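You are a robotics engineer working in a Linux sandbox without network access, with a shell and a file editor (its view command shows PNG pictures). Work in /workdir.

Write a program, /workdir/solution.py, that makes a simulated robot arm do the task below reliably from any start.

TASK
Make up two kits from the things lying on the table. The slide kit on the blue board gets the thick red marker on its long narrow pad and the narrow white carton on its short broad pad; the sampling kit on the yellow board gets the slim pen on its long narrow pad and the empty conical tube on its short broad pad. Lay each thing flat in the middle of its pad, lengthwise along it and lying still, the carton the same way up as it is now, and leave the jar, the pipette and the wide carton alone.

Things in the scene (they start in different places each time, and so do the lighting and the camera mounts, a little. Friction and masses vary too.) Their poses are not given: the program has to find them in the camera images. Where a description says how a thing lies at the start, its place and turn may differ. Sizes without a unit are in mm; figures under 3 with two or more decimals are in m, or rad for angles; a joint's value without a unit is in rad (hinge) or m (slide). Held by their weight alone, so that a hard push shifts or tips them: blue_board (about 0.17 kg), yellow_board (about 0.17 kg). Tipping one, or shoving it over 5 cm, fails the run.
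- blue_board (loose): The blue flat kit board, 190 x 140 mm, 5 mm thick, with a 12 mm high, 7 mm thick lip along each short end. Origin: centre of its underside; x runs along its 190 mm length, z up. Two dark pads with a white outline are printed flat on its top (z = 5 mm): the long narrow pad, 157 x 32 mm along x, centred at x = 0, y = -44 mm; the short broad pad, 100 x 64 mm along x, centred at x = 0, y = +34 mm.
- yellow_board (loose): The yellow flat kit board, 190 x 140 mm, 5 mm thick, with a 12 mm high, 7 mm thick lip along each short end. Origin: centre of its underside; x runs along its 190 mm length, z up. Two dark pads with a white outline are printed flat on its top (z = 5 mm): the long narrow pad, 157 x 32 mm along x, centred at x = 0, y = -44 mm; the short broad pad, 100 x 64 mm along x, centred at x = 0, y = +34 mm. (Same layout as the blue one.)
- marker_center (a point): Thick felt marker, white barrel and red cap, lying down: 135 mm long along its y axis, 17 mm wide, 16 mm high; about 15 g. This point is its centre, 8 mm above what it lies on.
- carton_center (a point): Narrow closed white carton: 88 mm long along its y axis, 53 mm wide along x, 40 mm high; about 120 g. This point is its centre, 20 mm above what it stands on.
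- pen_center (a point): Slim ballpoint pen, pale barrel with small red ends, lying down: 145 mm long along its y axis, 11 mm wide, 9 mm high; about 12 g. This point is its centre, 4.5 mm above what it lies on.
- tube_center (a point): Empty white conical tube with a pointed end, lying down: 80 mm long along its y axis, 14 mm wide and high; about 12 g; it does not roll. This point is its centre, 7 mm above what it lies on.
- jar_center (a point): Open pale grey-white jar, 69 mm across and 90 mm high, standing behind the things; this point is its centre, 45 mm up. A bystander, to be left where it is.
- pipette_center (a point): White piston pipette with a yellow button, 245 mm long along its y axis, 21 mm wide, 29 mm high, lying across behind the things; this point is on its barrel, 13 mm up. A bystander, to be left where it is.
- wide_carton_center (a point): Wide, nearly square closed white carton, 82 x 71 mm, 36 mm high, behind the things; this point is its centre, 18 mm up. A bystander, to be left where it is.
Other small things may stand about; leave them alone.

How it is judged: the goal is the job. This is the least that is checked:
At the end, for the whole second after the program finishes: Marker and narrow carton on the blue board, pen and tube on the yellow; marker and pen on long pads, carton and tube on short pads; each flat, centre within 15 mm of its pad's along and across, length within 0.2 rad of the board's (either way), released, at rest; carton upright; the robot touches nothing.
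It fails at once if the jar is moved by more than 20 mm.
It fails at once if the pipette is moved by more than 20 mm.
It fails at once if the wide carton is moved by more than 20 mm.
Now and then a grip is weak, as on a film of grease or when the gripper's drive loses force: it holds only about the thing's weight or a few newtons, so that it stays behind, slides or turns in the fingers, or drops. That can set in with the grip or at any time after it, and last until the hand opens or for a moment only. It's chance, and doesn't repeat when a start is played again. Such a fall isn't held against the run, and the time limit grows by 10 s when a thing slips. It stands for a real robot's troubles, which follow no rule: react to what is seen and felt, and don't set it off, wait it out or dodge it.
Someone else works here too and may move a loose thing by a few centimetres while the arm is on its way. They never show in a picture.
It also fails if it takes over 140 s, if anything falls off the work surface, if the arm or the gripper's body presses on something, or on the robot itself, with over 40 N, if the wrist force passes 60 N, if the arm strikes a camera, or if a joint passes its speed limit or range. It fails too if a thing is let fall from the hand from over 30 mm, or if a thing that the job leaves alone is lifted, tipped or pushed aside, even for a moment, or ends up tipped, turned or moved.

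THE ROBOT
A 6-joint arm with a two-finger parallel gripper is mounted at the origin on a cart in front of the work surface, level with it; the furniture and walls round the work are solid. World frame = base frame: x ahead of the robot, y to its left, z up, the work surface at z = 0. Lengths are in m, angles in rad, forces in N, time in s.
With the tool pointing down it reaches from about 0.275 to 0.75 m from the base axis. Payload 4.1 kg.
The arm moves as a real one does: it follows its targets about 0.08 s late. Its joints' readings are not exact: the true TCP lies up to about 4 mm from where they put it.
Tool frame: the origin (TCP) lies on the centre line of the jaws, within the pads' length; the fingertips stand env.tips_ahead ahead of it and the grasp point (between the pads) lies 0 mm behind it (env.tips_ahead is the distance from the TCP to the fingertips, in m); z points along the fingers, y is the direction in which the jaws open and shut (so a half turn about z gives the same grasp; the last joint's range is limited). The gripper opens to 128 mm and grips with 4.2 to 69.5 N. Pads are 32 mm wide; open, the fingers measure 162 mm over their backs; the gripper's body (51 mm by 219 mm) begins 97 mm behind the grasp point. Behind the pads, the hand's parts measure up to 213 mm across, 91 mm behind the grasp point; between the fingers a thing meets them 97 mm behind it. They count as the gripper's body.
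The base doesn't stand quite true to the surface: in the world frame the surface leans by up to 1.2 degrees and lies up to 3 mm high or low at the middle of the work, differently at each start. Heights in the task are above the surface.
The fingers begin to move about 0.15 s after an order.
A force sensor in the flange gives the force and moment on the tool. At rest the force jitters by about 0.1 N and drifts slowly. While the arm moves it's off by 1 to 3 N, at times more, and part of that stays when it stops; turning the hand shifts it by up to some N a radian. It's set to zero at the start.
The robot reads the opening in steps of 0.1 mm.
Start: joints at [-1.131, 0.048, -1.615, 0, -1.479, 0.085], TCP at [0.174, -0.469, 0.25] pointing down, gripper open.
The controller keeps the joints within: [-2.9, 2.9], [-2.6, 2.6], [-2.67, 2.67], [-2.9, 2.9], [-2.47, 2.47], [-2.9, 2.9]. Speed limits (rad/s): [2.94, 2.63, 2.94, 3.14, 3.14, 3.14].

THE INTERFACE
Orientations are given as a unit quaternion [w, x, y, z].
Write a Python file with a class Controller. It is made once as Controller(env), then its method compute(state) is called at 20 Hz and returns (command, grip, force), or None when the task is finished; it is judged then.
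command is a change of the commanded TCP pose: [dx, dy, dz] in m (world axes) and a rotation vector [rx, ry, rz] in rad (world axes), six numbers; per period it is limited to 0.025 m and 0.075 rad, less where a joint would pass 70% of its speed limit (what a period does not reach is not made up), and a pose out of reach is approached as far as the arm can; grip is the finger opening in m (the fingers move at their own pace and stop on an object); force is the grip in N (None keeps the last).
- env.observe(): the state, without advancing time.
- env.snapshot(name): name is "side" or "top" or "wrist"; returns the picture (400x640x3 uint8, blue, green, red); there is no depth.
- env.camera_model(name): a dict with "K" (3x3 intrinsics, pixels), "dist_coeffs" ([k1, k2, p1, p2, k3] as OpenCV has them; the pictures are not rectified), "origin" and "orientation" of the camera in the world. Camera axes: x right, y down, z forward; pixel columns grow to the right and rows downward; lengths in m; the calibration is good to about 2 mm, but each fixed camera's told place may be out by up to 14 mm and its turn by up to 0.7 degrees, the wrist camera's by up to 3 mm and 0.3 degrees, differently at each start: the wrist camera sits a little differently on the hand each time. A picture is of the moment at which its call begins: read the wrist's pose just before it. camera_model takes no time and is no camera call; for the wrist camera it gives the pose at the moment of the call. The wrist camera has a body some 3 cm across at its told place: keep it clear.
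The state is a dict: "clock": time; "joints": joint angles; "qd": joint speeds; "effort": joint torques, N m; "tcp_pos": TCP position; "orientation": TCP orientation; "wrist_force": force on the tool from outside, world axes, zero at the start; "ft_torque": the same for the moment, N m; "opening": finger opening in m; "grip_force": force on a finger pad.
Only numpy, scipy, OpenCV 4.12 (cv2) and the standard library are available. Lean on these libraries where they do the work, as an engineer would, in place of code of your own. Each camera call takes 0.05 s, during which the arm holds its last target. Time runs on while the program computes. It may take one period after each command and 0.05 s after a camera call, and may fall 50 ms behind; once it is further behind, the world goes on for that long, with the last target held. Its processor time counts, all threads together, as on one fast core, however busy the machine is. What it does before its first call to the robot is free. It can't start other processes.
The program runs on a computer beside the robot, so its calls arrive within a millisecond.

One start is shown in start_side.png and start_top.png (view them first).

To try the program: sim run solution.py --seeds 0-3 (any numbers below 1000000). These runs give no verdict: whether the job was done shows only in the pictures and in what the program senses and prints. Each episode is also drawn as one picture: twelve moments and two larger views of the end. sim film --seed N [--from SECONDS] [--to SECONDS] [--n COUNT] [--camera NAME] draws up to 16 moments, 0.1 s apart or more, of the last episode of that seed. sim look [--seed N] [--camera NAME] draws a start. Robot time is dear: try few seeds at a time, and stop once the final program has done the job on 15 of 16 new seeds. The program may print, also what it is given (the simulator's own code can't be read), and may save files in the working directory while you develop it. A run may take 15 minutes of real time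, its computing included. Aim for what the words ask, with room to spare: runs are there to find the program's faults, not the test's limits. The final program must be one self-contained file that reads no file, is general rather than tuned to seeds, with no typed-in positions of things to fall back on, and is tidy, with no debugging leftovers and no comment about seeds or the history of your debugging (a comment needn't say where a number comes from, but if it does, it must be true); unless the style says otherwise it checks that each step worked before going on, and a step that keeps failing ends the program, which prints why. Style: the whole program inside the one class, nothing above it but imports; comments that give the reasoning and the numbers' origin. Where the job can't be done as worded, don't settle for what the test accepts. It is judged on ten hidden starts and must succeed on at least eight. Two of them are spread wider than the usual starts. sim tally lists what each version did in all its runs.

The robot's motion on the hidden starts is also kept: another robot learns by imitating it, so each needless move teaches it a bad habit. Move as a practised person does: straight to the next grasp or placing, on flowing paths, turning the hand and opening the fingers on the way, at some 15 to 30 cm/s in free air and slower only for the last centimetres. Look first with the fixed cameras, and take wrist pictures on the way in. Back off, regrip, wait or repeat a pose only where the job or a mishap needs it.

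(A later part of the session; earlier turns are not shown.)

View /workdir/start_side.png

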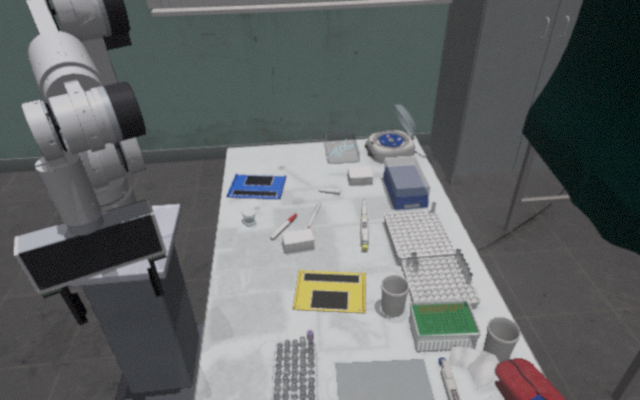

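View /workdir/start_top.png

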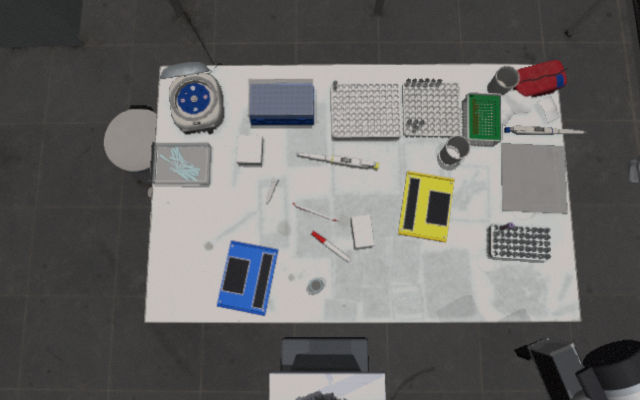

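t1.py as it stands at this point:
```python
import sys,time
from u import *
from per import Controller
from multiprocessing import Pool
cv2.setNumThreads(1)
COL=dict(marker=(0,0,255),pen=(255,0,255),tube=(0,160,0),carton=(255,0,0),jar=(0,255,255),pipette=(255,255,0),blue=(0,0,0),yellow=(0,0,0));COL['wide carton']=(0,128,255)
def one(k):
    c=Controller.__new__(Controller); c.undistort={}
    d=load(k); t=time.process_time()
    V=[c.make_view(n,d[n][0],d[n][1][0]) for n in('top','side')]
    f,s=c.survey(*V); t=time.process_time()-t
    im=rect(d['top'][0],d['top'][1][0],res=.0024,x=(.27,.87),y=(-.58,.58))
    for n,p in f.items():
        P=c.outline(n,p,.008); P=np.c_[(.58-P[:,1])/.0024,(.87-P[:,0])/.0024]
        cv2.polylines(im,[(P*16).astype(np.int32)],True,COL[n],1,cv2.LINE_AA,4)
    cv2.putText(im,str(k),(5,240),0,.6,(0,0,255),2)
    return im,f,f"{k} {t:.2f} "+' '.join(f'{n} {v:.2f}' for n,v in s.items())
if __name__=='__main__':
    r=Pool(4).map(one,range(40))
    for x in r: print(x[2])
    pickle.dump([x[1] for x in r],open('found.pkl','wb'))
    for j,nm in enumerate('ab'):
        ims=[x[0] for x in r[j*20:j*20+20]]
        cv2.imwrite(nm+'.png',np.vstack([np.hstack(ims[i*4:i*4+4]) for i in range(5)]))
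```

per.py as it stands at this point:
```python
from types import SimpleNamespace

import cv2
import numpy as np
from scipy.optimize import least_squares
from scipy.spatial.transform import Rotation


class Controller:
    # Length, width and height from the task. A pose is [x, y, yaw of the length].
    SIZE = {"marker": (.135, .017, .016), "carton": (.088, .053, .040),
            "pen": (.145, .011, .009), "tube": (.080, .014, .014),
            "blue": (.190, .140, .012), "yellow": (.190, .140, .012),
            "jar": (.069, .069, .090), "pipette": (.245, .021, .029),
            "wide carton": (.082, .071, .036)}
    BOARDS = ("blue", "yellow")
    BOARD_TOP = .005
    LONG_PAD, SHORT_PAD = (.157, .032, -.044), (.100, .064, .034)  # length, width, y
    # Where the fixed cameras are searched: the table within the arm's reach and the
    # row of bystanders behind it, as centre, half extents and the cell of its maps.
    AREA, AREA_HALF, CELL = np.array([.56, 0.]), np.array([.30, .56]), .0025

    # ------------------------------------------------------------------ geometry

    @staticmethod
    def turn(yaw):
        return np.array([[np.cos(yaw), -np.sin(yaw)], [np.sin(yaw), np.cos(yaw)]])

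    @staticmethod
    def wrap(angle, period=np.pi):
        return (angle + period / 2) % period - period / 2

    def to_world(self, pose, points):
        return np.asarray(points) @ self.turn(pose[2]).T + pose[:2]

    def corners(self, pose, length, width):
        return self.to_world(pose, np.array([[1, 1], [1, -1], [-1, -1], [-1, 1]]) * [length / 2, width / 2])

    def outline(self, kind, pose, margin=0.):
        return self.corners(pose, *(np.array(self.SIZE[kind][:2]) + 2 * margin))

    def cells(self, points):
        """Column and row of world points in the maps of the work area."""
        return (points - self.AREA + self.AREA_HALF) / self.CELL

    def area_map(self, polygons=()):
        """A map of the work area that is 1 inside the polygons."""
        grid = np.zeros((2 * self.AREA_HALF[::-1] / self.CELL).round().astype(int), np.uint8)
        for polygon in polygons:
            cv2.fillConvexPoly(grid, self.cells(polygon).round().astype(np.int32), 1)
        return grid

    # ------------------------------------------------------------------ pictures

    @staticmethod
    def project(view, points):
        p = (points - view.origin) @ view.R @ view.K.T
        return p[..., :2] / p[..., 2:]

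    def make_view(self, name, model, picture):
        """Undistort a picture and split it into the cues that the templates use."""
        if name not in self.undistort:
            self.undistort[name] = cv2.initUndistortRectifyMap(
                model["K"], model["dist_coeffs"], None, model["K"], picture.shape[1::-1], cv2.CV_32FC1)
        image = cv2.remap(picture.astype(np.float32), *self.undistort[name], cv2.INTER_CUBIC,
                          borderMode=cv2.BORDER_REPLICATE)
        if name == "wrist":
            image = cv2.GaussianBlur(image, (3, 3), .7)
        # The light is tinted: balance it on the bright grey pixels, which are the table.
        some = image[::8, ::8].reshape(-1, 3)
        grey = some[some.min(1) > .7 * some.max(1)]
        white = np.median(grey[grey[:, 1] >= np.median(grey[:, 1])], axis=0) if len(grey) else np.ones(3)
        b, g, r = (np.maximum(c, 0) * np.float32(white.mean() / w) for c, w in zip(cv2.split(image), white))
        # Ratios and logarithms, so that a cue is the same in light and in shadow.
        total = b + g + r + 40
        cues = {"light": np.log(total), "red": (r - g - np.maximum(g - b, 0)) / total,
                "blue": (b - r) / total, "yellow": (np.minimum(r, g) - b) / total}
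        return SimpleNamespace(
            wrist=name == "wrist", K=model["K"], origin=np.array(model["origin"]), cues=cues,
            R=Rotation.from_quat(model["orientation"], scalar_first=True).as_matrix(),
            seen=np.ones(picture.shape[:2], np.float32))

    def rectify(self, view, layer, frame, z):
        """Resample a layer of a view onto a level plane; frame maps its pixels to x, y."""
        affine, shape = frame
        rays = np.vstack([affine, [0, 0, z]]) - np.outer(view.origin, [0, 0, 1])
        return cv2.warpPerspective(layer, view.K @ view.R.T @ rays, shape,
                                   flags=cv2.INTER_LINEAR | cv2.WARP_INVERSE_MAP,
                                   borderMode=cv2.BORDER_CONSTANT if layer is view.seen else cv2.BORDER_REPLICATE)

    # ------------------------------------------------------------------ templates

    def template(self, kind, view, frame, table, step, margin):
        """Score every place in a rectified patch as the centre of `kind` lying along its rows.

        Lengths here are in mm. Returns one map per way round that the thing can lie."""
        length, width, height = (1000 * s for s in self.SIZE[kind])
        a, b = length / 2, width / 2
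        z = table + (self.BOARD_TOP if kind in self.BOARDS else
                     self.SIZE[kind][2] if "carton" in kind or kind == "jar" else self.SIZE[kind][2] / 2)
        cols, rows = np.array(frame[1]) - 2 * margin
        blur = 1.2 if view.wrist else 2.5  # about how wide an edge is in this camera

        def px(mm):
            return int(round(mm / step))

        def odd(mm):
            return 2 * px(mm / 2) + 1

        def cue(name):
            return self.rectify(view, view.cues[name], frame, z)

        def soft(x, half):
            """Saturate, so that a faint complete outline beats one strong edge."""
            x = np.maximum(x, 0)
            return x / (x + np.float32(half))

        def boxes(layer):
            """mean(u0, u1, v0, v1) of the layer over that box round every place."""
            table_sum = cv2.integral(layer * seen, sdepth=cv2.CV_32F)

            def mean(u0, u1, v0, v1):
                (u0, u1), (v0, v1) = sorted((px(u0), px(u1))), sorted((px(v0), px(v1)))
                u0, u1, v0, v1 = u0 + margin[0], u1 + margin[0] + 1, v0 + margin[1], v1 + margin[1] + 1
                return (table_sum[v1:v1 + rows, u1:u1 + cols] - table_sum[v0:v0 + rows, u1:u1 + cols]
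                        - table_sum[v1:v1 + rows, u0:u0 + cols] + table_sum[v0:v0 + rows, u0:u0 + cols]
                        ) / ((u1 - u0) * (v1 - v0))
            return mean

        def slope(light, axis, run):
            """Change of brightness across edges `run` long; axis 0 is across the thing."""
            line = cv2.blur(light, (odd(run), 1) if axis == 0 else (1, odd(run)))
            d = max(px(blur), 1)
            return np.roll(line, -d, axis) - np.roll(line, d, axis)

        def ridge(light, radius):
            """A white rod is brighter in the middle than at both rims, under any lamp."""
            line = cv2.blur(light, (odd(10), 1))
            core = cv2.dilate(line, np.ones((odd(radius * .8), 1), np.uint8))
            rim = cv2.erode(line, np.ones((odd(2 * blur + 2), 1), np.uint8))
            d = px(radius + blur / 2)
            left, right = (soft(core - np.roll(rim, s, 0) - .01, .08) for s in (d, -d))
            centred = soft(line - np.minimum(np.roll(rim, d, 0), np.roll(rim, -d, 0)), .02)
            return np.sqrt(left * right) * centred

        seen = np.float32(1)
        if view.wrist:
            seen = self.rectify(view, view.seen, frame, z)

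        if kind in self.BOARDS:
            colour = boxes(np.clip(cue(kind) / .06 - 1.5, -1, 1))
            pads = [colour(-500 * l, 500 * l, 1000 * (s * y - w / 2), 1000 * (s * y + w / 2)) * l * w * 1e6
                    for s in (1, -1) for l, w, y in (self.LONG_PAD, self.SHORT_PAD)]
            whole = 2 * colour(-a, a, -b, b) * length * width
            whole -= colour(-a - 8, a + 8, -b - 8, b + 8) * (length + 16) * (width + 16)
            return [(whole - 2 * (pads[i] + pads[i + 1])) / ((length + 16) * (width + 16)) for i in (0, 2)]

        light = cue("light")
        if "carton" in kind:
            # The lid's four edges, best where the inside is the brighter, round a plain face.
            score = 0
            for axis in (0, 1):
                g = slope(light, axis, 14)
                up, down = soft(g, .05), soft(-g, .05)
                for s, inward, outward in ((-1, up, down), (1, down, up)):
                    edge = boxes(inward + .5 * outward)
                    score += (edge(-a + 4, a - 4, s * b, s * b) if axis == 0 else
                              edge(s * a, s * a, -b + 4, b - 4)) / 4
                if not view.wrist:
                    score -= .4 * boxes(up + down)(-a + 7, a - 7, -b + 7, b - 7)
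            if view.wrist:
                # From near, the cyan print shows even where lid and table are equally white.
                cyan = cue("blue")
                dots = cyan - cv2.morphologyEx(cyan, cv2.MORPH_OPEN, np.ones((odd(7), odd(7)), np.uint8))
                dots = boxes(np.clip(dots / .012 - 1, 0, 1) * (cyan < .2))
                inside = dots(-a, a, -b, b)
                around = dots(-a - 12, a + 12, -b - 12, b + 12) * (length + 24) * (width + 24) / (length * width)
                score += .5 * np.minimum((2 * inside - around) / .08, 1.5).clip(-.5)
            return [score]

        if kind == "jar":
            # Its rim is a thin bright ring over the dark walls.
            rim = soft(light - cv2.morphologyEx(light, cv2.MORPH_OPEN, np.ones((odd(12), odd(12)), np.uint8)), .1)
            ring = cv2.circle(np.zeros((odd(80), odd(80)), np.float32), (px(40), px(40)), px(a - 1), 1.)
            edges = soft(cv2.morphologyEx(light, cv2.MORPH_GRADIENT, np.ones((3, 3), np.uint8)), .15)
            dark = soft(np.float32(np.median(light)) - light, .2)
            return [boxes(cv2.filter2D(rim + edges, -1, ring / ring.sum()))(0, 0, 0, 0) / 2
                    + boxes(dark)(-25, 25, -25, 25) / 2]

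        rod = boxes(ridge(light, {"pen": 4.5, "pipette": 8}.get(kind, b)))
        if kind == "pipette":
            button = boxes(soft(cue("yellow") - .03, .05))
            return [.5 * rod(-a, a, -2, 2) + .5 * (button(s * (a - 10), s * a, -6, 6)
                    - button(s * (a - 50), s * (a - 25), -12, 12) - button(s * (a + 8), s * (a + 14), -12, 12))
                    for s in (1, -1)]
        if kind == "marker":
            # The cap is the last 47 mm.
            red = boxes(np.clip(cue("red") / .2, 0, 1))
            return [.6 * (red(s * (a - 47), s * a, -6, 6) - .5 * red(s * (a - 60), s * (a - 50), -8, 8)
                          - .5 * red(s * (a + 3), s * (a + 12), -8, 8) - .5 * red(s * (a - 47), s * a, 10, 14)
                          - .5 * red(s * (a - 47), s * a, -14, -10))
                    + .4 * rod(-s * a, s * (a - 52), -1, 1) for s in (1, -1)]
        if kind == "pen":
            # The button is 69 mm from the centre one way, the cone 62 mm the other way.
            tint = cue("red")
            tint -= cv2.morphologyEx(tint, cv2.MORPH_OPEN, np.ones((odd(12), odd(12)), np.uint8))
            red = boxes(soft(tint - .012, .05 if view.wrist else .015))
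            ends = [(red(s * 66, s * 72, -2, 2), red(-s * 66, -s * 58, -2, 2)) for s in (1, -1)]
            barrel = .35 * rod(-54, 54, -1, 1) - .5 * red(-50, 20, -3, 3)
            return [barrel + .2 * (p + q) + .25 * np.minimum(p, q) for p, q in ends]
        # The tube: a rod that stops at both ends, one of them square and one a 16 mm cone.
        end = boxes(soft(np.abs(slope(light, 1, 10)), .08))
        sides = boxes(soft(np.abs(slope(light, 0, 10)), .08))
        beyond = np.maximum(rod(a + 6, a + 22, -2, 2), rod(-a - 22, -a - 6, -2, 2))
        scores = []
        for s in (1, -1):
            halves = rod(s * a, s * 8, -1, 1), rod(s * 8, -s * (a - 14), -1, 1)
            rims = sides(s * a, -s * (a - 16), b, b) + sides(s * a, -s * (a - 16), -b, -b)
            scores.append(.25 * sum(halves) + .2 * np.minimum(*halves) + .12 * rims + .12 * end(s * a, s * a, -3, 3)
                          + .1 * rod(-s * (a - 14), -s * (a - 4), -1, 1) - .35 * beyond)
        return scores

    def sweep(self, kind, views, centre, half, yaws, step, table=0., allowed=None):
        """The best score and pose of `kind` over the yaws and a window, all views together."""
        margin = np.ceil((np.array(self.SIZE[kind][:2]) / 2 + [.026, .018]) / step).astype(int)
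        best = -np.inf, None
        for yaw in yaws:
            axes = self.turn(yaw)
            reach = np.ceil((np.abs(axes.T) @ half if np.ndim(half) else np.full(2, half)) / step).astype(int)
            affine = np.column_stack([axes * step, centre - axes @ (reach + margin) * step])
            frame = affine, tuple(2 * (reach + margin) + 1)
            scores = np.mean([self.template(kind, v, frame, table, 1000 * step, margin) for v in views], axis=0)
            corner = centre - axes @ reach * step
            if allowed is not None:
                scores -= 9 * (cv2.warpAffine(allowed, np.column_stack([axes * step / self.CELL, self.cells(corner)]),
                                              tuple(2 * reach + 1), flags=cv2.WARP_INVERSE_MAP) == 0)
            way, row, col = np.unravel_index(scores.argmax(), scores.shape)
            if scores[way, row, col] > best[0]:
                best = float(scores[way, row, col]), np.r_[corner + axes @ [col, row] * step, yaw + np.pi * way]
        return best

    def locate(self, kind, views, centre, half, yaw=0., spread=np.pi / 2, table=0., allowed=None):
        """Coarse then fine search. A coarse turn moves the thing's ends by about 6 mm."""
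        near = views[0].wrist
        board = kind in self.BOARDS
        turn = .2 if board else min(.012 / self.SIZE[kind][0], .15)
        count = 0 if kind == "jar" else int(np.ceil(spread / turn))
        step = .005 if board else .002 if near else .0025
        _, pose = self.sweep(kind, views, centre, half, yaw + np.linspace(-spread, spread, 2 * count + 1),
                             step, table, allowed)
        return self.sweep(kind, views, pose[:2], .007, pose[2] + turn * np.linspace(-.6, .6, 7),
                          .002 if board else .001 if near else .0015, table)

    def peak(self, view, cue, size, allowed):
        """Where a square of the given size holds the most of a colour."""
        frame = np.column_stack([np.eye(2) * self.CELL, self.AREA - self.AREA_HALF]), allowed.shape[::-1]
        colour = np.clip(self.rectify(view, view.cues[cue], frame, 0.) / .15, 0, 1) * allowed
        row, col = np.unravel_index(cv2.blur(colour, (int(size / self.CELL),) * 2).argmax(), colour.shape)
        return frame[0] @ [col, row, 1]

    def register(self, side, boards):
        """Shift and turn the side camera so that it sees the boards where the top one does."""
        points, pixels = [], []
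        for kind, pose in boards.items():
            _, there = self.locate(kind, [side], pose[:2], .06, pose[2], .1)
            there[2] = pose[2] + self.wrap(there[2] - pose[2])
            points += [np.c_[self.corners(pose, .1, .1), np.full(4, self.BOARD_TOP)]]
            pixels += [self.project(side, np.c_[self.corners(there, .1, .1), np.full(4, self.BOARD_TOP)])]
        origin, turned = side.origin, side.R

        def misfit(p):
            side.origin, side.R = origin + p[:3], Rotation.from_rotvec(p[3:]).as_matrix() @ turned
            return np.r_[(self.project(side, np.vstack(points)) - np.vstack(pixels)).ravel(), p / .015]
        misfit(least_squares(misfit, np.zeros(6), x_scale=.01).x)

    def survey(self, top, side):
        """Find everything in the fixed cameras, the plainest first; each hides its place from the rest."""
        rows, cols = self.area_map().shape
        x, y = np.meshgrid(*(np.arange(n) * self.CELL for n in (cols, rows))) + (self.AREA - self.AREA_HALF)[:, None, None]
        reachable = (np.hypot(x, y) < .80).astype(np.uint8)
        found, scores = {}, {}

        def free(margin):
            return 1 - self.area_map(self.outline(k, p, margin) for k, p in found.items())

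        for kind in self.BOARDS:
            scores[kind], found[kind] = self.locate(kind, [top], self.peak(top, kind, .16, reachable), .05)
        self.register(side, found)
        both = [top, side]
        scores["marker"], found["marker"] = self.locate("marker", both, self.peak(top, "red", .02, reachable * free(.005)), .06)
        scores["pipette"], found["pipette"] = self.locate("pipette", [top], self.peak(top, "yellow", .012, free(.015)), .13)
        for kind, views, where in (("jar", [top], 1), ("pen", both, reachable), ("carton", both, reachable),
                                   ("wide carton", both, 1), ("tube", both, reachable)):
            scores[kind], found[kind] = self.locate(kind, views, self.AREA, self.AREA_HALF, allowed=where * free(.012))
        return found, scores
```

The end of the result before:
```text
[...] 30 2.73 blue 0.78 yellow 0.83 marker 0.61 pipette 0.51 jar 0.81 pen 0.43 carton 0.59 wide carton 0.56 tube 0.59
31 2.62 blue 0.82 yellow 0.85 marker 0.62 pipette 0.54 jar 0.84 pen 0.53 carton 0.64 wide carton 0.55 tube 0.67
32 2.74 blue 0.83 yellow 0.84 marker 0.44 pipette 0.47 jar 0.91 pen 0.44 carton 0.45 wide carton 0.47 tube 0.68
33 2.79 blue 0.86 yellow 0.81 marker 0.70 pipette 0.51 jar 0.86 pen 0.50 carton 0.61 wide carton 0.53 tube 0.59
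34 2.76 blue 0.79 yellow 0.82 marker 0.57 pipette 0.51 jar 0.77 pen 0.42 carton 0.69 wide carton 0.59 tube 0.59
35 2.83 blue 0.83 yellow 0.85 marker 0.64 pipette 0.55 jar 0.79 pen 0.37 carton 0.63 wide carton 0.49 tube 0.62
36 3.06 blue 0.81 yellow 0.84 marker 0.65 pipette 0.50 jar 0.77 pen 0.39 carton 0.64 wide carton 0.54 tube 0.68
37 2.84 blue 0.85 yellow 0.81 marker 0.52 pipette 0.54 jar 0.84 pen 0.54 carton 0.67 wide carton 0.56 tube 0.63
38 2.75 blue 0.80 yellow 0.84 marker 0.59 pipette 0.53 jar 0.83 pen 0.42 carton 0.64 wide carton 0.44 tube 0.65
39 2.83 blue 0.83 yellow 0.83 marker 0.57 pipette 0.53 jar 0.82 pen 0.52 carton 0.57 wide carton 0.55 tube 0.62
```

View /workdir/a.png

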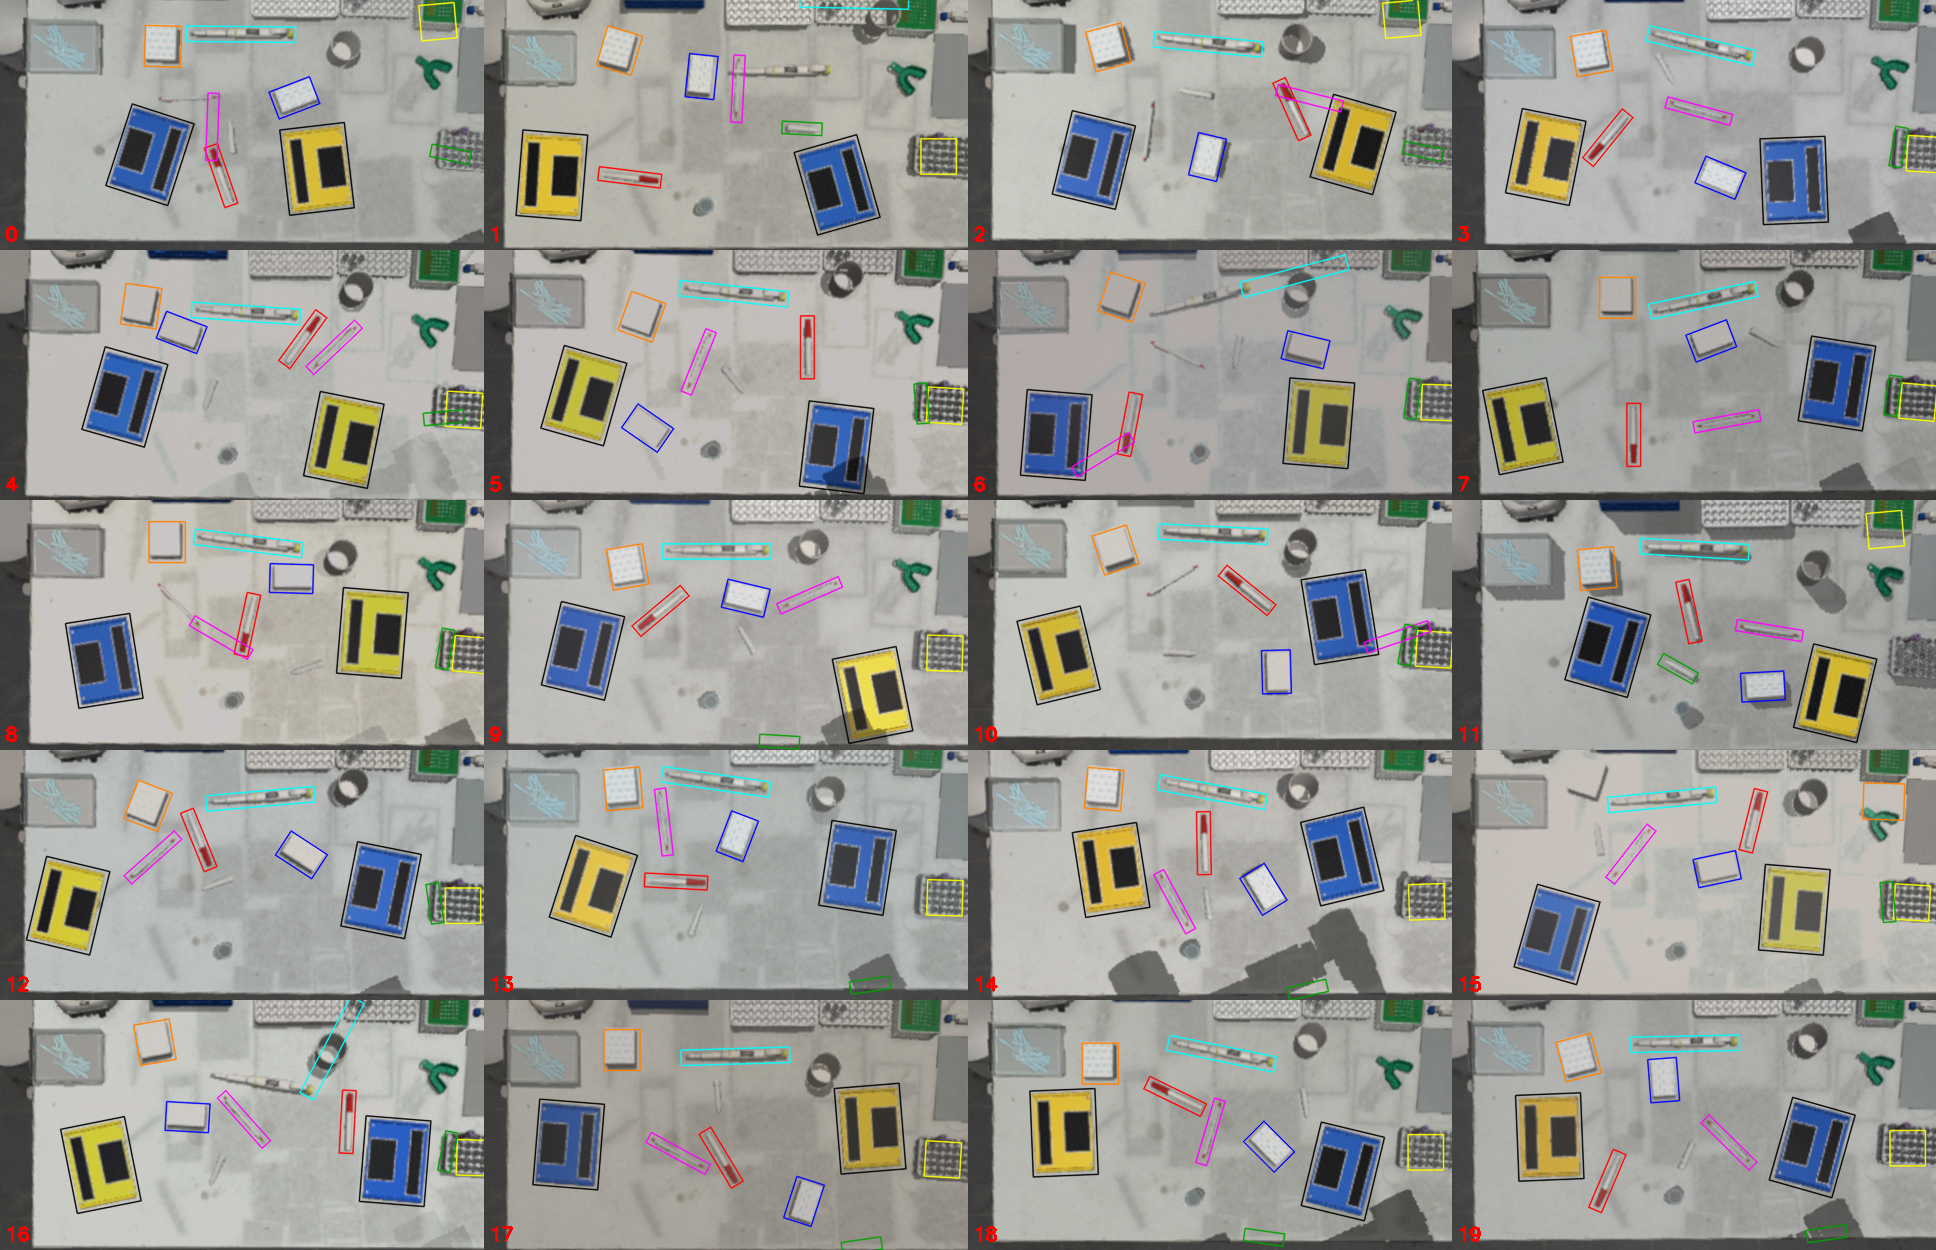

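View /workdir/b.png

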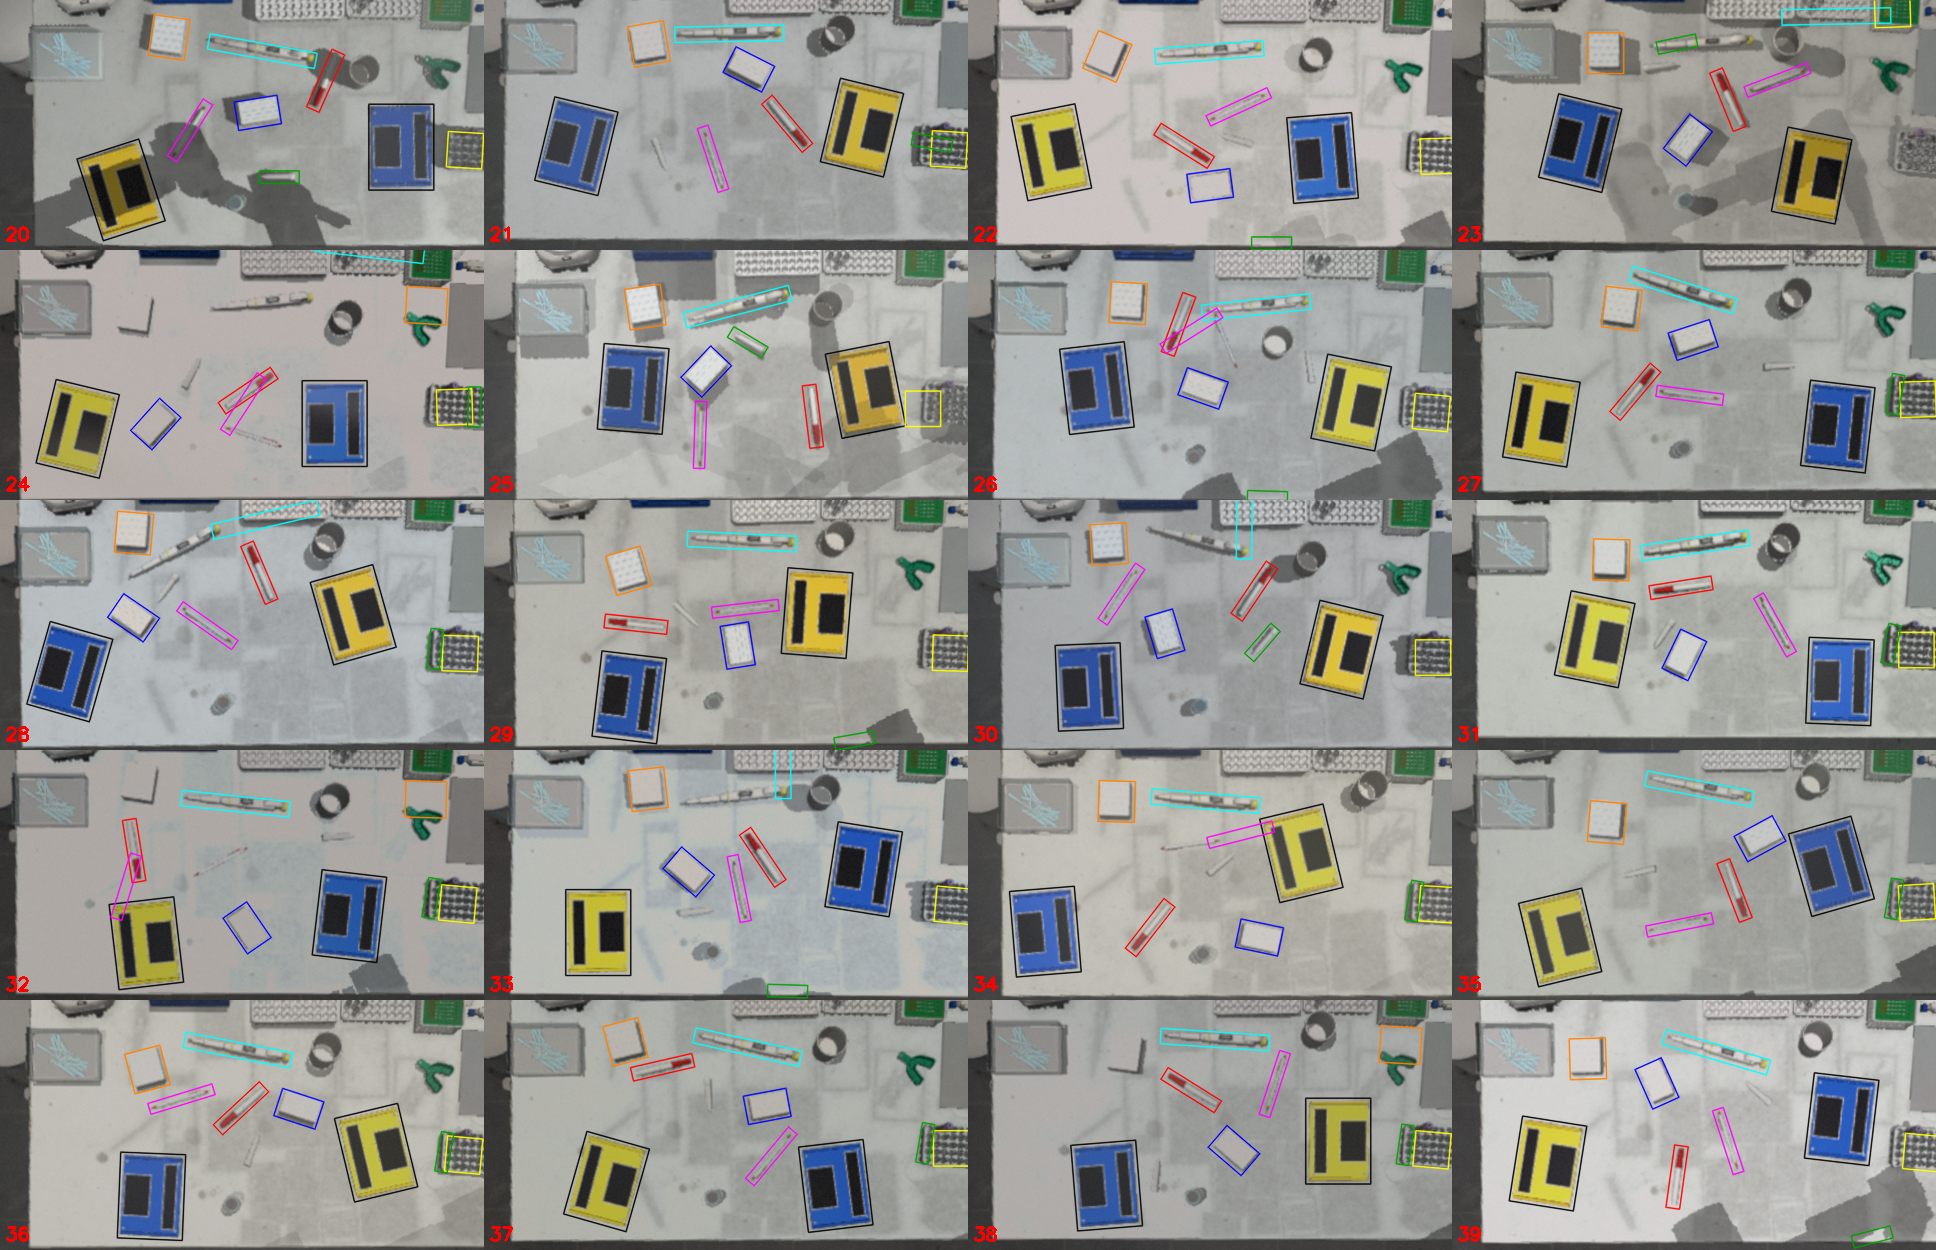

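```bash
cd /workdir; python3 - <<'E'
s=open('per.py').read()
s=s.replace('''        seen = np.float32(1)
        if view.wrist:
            seen = self.rectify(view, view.seen, frame, z)
''','''        seen = self.rectify(view, view.seen, frame, z)
''')
s=s.replace('''            scores = np.mean([self.template(kind, v, frame, table, 1000 * step, margin) for v in views], axis=0)
''','''            scores = np.array([self.template(kind, v, frame, table, 1000 * step, margin) for v in views])
            scores = .6 * scores.mean(0) + .4 * scores.min(0)  # the cameras have to agree
''')
a=s.index('        if kind == "jar":\n'); b=s.index('        rod = boxes(')
s=s[:a]+'''        if kind == "jar":
            # Seen from above: a round rim with the dark wall inside it.
            y, x = np.mgrid[-px(45):px(45) + 1, -px(45):px(45) + 1].astype(np.float32) * step
            radius = np.hypot(x, y) + 1e-6
            ring = np.exp(-((radius - a) / 2) ** 2)
            gx, gy = slope(light, 1, 1), slope(light, 0, 1)
            weight = 1 / (gx * gx + gy * gy + .01)
            # Doubled angles, so that an edge counts whichever side is the brighter.
            radial = (cv2.filter2D((gx * gx - gy * gy) * weight, -1, ring * (x * x - y * y) / radius ** 2)
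                      + cv2.filter2D(2 * gx * gy * weight, -1, ring * 2 * x * y / radius ** 2)) / ring.sum()
            dark = soft(np.float32(np.median(light)) - light, .2)
            return [boxes(radial)(0, 0, 0, 0) + .3 * boxes(dark)(-25, 25, -25, 25)]

'''+s[b:]
s=s.replace('''            return [.5 * rod(-a, a, -2, 2) + .5 *''','''            barrel = rod(-a, a, -2, 2) - .5 * rod(-a, a, 16, 18) - .5 * rod(-a, a, -18, -16)
            edges = boxes(soft(np.abs(slope(light, 0, 30)), .1) - soft(np.abs(slope(light, 1, 8)), .1))
            barrel += edges(-a, a, -10, 10)
            return [.5 * barrel + .5 *''')
s=s.replace('''            return [barrel + .2 * (p + q) + .25 * np.minimum(p, q)''','''            return [barrel + .15 * (p + q) + .35 * np.minimum(p, q)''')
a=s.index('    def survey(')
s=s[:a]+'''    def hide(self, view, corners, low, high):
        """Leave out of a view whatever an upright prism over these corners covers."""
        points = np.vstack([np.c_[corners, np.full(len(corners), z)] for z in (low, high)])
        if (((points - view.origin) @ view.R)[:, 2] > .02).all():
            cv2.fillConvexPoly(view.seen, cv2.convexHull(self.project(view, points).round().astype(np.int32)), 0.)

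    def survey(self, top, side):
        """Find everything in the fixed cameras, the plainest first; each then hides its place from the rest."""
        both, found, scores = [top, side], {}, {}

        def zone(x0, x1, y):
            centre, half = np.array([(x0 + x1) / 2, 0]), np.array([(x1 - x0) / 2, y])
            inside = self.area_map([self.corners(np.r_[centre, 0], *2 * half)])
            return centre, half, inside & ~self.area_map(self.outline(k, p, .006) for k, p in found.items())

        def take(kind, views, *window, **options):
            scores[kind], found[kind] = self.locate(kind, views, *window, **options)
            for view in both:
                self.hide(view, self.outline(kind, found[kind], .004), 0, self.SIZE[kind][2])

        boards = {k: self.locate(k, [top], self.peak(top, k, .16, zone(.28, .76, .56)[2]), .03)[1] for k in self.BOARDS}
        self.register(side, boards)
        for kind in self.BOARDS:
            take(kind, [top], boards[kind][:2], .005, boards[kind][2], 0.)
        front, back = (.30, .78, .36), (.55, .86, .38)
        take("marker", both, self.peak(top, "red", .02, zone(*front)[2]), .06)
        take("pipette", [top], self.peak(top, "yellow", .012, zone(.55, .86, .28)[2]), .13)
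        for kind, views, where in (("jar", [top], back), ("carton", both, front), ("wide carton", both, back),
                                   ("pen", both, front), ("tube", both, front)):
            centre, half, allowed = zone(*where)
            take(kind, views, centre, half, allowed=allowed)
        return found, scores
'''
open('per.py','w').write(s)
E
export OMP_NUM_THREADS=1 OPENBLAS_NUM_THREADS=1; python3 t1.py
```

View /workdir/a.png

View /workdir/b.png

```text
0 1.72 blue 0.85 yellow 0.84 marker 0.44 pipette 0.62 jar 0.86 carton 0.63 wide carton 0.53 pen 0.34 tube 0.55
1 1.75 blue 0.83 yellow 0.80 marker 0.56 pipette 0.56 jar 0.70 carton 0.53 wide carton 0.50 pen 0.42 tube 0.59
2 1.72 blue 0.85 yellow 0.83 marker 0.65 pipette 0.72 jar 0.92 carton 0.62 wide carton 0.61 pen 0.38 tube 0.54
3 1.64 blue 0.85 yellow 0.84 marker 0.50 pipette 0.65 jar 0.94 carton 0.61 wide carton 0.57 pen 0.45 tube 0.50
4 1.74 blue 0.78 yellow 0.81 marker 0.60 pipette 0.60 jar 0.78 carton 0.48 wide carton 0.40 pen 0.49 tube 0.29
5 1.69 blue 0.78 yellow 0.81 marker 0.67 pipette 0.56 jar 0.75 carton 0.40 wide carton 0.44 pen 0.39 tube 0.55
6 1.69 blue 0.83 yellow 0.84 marker 0.42 pipette 0.51 jar 0.82 carton 0.54 wide carton 0.49 pen 0.36 tube 0.51
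7 1.83 blue 0.83 yellow 0.86 marker 0.45 pipette 0.60 jar 0.93 carton 0.54 wide carton 0.47 pen 0.50 tube 0.56
8 1.76 blue 0.81 yellow 0.85 marker 0.59 pipette 0.61 jar 0.96 carton 0.43 wide carton 0.50 pen 0.32 tube 0.38
9 1.69 blue 0.83 yellow 0.82 marker 0.49 pipette 0.61 jar 0.82 carton 0.57 wide carton 0.50 pen 0.49 tube 0.47
10 1.69 blue 0.85 yellow 0.81 marker 0.64 pipette 0.60 jar 0.96 carton 0.64 wide carton 0.49 pen 0.29 tube 0.54
11 1.63 blue 0.80 yellow 0.82 marker 0.52 pipette 0.60 jar 0.84 carton 0.64 wide carton 0.55 pen 0.55 tube 0.58
12 1.65 blue 0.85 yellow 0.81 marker 0.54 pipette 0.60 jar 0.88 carton 0.65 wide carton 0.54 pen 0.37 tube 0.47
13 1.60 blue 0.86 yellow 0.84 marker 0.63 pipette 0.60 jar 0.88 carton 0.60 wide carton 0.54 pen 0.31 tube 0.61
14 1.79 blue 0.85 yellow 0.82 marker 0.64 pipette 0.61 jar 0.87 carton 0.64 wide carton 0.53 pen 0.48 tube 0.73
15 1.65 blue 0.84 yellow 0.83 marker 0.39 pipette 0.52 jar 0.97 carton 0.62 wide carton 0.46 pen 0.40 tube 0.49
16 1.59 blue 0.83 yellow 0.81 marker 0.62 pipette 0.51 jar 1.00 carton 0.49 wide carton 0.52 pen 0.45 tube 0.29
17 1.79 blue 0.84 yellow 0.79 marker 0.63 pipette 0.63 jar 0.89 carton 0.67 wide carton 0.57 pen 0.36 tube 0.42
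18 1.70 blue 0.79 yellow 0.79 marker 0.57 pipette 0.62 jar 0.87 carton 0.62 wide carton 0.54 pen 0.46 tube 0.59
19 1.63 blue 0.81 yellow 0.81 marker 0.50 pipette 0.62 jar 0.89 carton 0.53 wide carton 0.54 pen 0.51 tube 0.60
20 1.80 blue 0.84 yellow 0.83 marker 0.53 pipette 0.62 jar 0.87 carton 0.57 wide carton 0.49 pen 0.57 tube 0.89
21 1.63 blue 0.85 yellow 0.86 marker 0.75 pipette 0.59 jar 0.96 carton 0.60 wide carton 0.55 pen 0.46 tube 0.55
22 1.65 blue 0.84 yellow 0.83 marker 0.58 pipette 0.61 jar 0.94 carton 0.46 wide carton 0.55 pen 0.48 tube 0.33
23 1.80 blue 0.81 yellow 0.83 marker 0.55 pipette 0.68 jar 0.58 carton 0.65 wide carton 0.61 pen 0.48 tube 0.41
24 1.87 blue 0.79 yellow 0.84 marker 0.61 pipette 0.52 jar 0.97 carton 0.40 wide carton 0.23 pen 0.42 tube 0.27
25 1.79 blue 0.79 yellow 0.81 marker 0.67 pipette 0.64 jar 0.82 carton 0.57 wide carton 0.52 pen 0.41 tube 0.59
26 1.80 blue 0.81 yellow 0.81 marker 0.55 pipette 0.58 jar 0.84 carton 0.65 wide carton 0.56 pen 0.16 tube 0.43
27 1.80 blue 0.83 yellow 0.83 marker 0.58 pipette 0.63 jar 0.97 carton 0.56 wide carton 0.48 pen 0.37 tube 0.56
28 1.74 blue 0.84 yellow 0.83 marker 0.65 pipette 0.57 jar 0.93 carton 0.53 wide carton 0.56 pen 0.52 tube 0.58
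29 1.77 blue 0.79 yellow 0.81 marker 0.54 pipette 0.58 jar 0.82 carton 0.61 wide carton 0.50 pen 0.51 tube 0.55
30 1.82 blue 0.78 yellow 0.83 marker 0.58 pipette 0.56 jar 0.94 carton 0.55 wide carton 0.53 pen 0.39 tube 0.58
31 1.76 blue 0.82 yellow 0.85 marker 0.58 pipette 0.64 jar 1.00 carton 0.60 wide carton 0.52 pen 0.52 tube 0.58
32 1.75 blue 0.83 yellow 0.84 marker 0.36 pipette 0.55 jar 0.96 carton 0.45 wide carton 0.34 pen 0.37 tube 0.55
33 1.82 blue 0.86 yellow 0.81 marker 0.66 pipette 0.58 jar 0.94 carton 0.56 wide carton 0.49 pen 0.47 tube 0.37
34 1.67 blue 0.79 yellow 0.82 marker 0.54 pipette 0.60 jar 0.79 carton 0.66 wide carton 0.57 pen 0.23 tube 0.56
35 1.81 blue 0.83 yellow 0.85 marker 0.62 pipette 0.61 jar 0.79 carton 0.61 wide carton 0.46 pen 0.32 tube 0.55
36 1.87 blue 0.81 yellow 0.84 marker 0.62 pipette 0.59 jar 0.92 carton 0.64 wide carton 0.53 pen 0.31 tube 0.42
37 1.87 blue 0.85 yellow 0.81 marker 0.47 pipette 0.61 jar 0.89 carton 0.65 wide carton 0.55 pen 0.48 tube 0.57
38 1.84 blue 0.80 yellow 0.84 marker 0.55 pipette 0.60 jar 0.85 carton 0.63 wide carton 0.39 pen 0.38 tube 0.57
39 1.79 blue 0.83 yellow 0.83 marker 0.52 pipette 0.59 jar 0.91 carton 0.54 wide carton 0.54 pen 0.46 tube 0.56
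```

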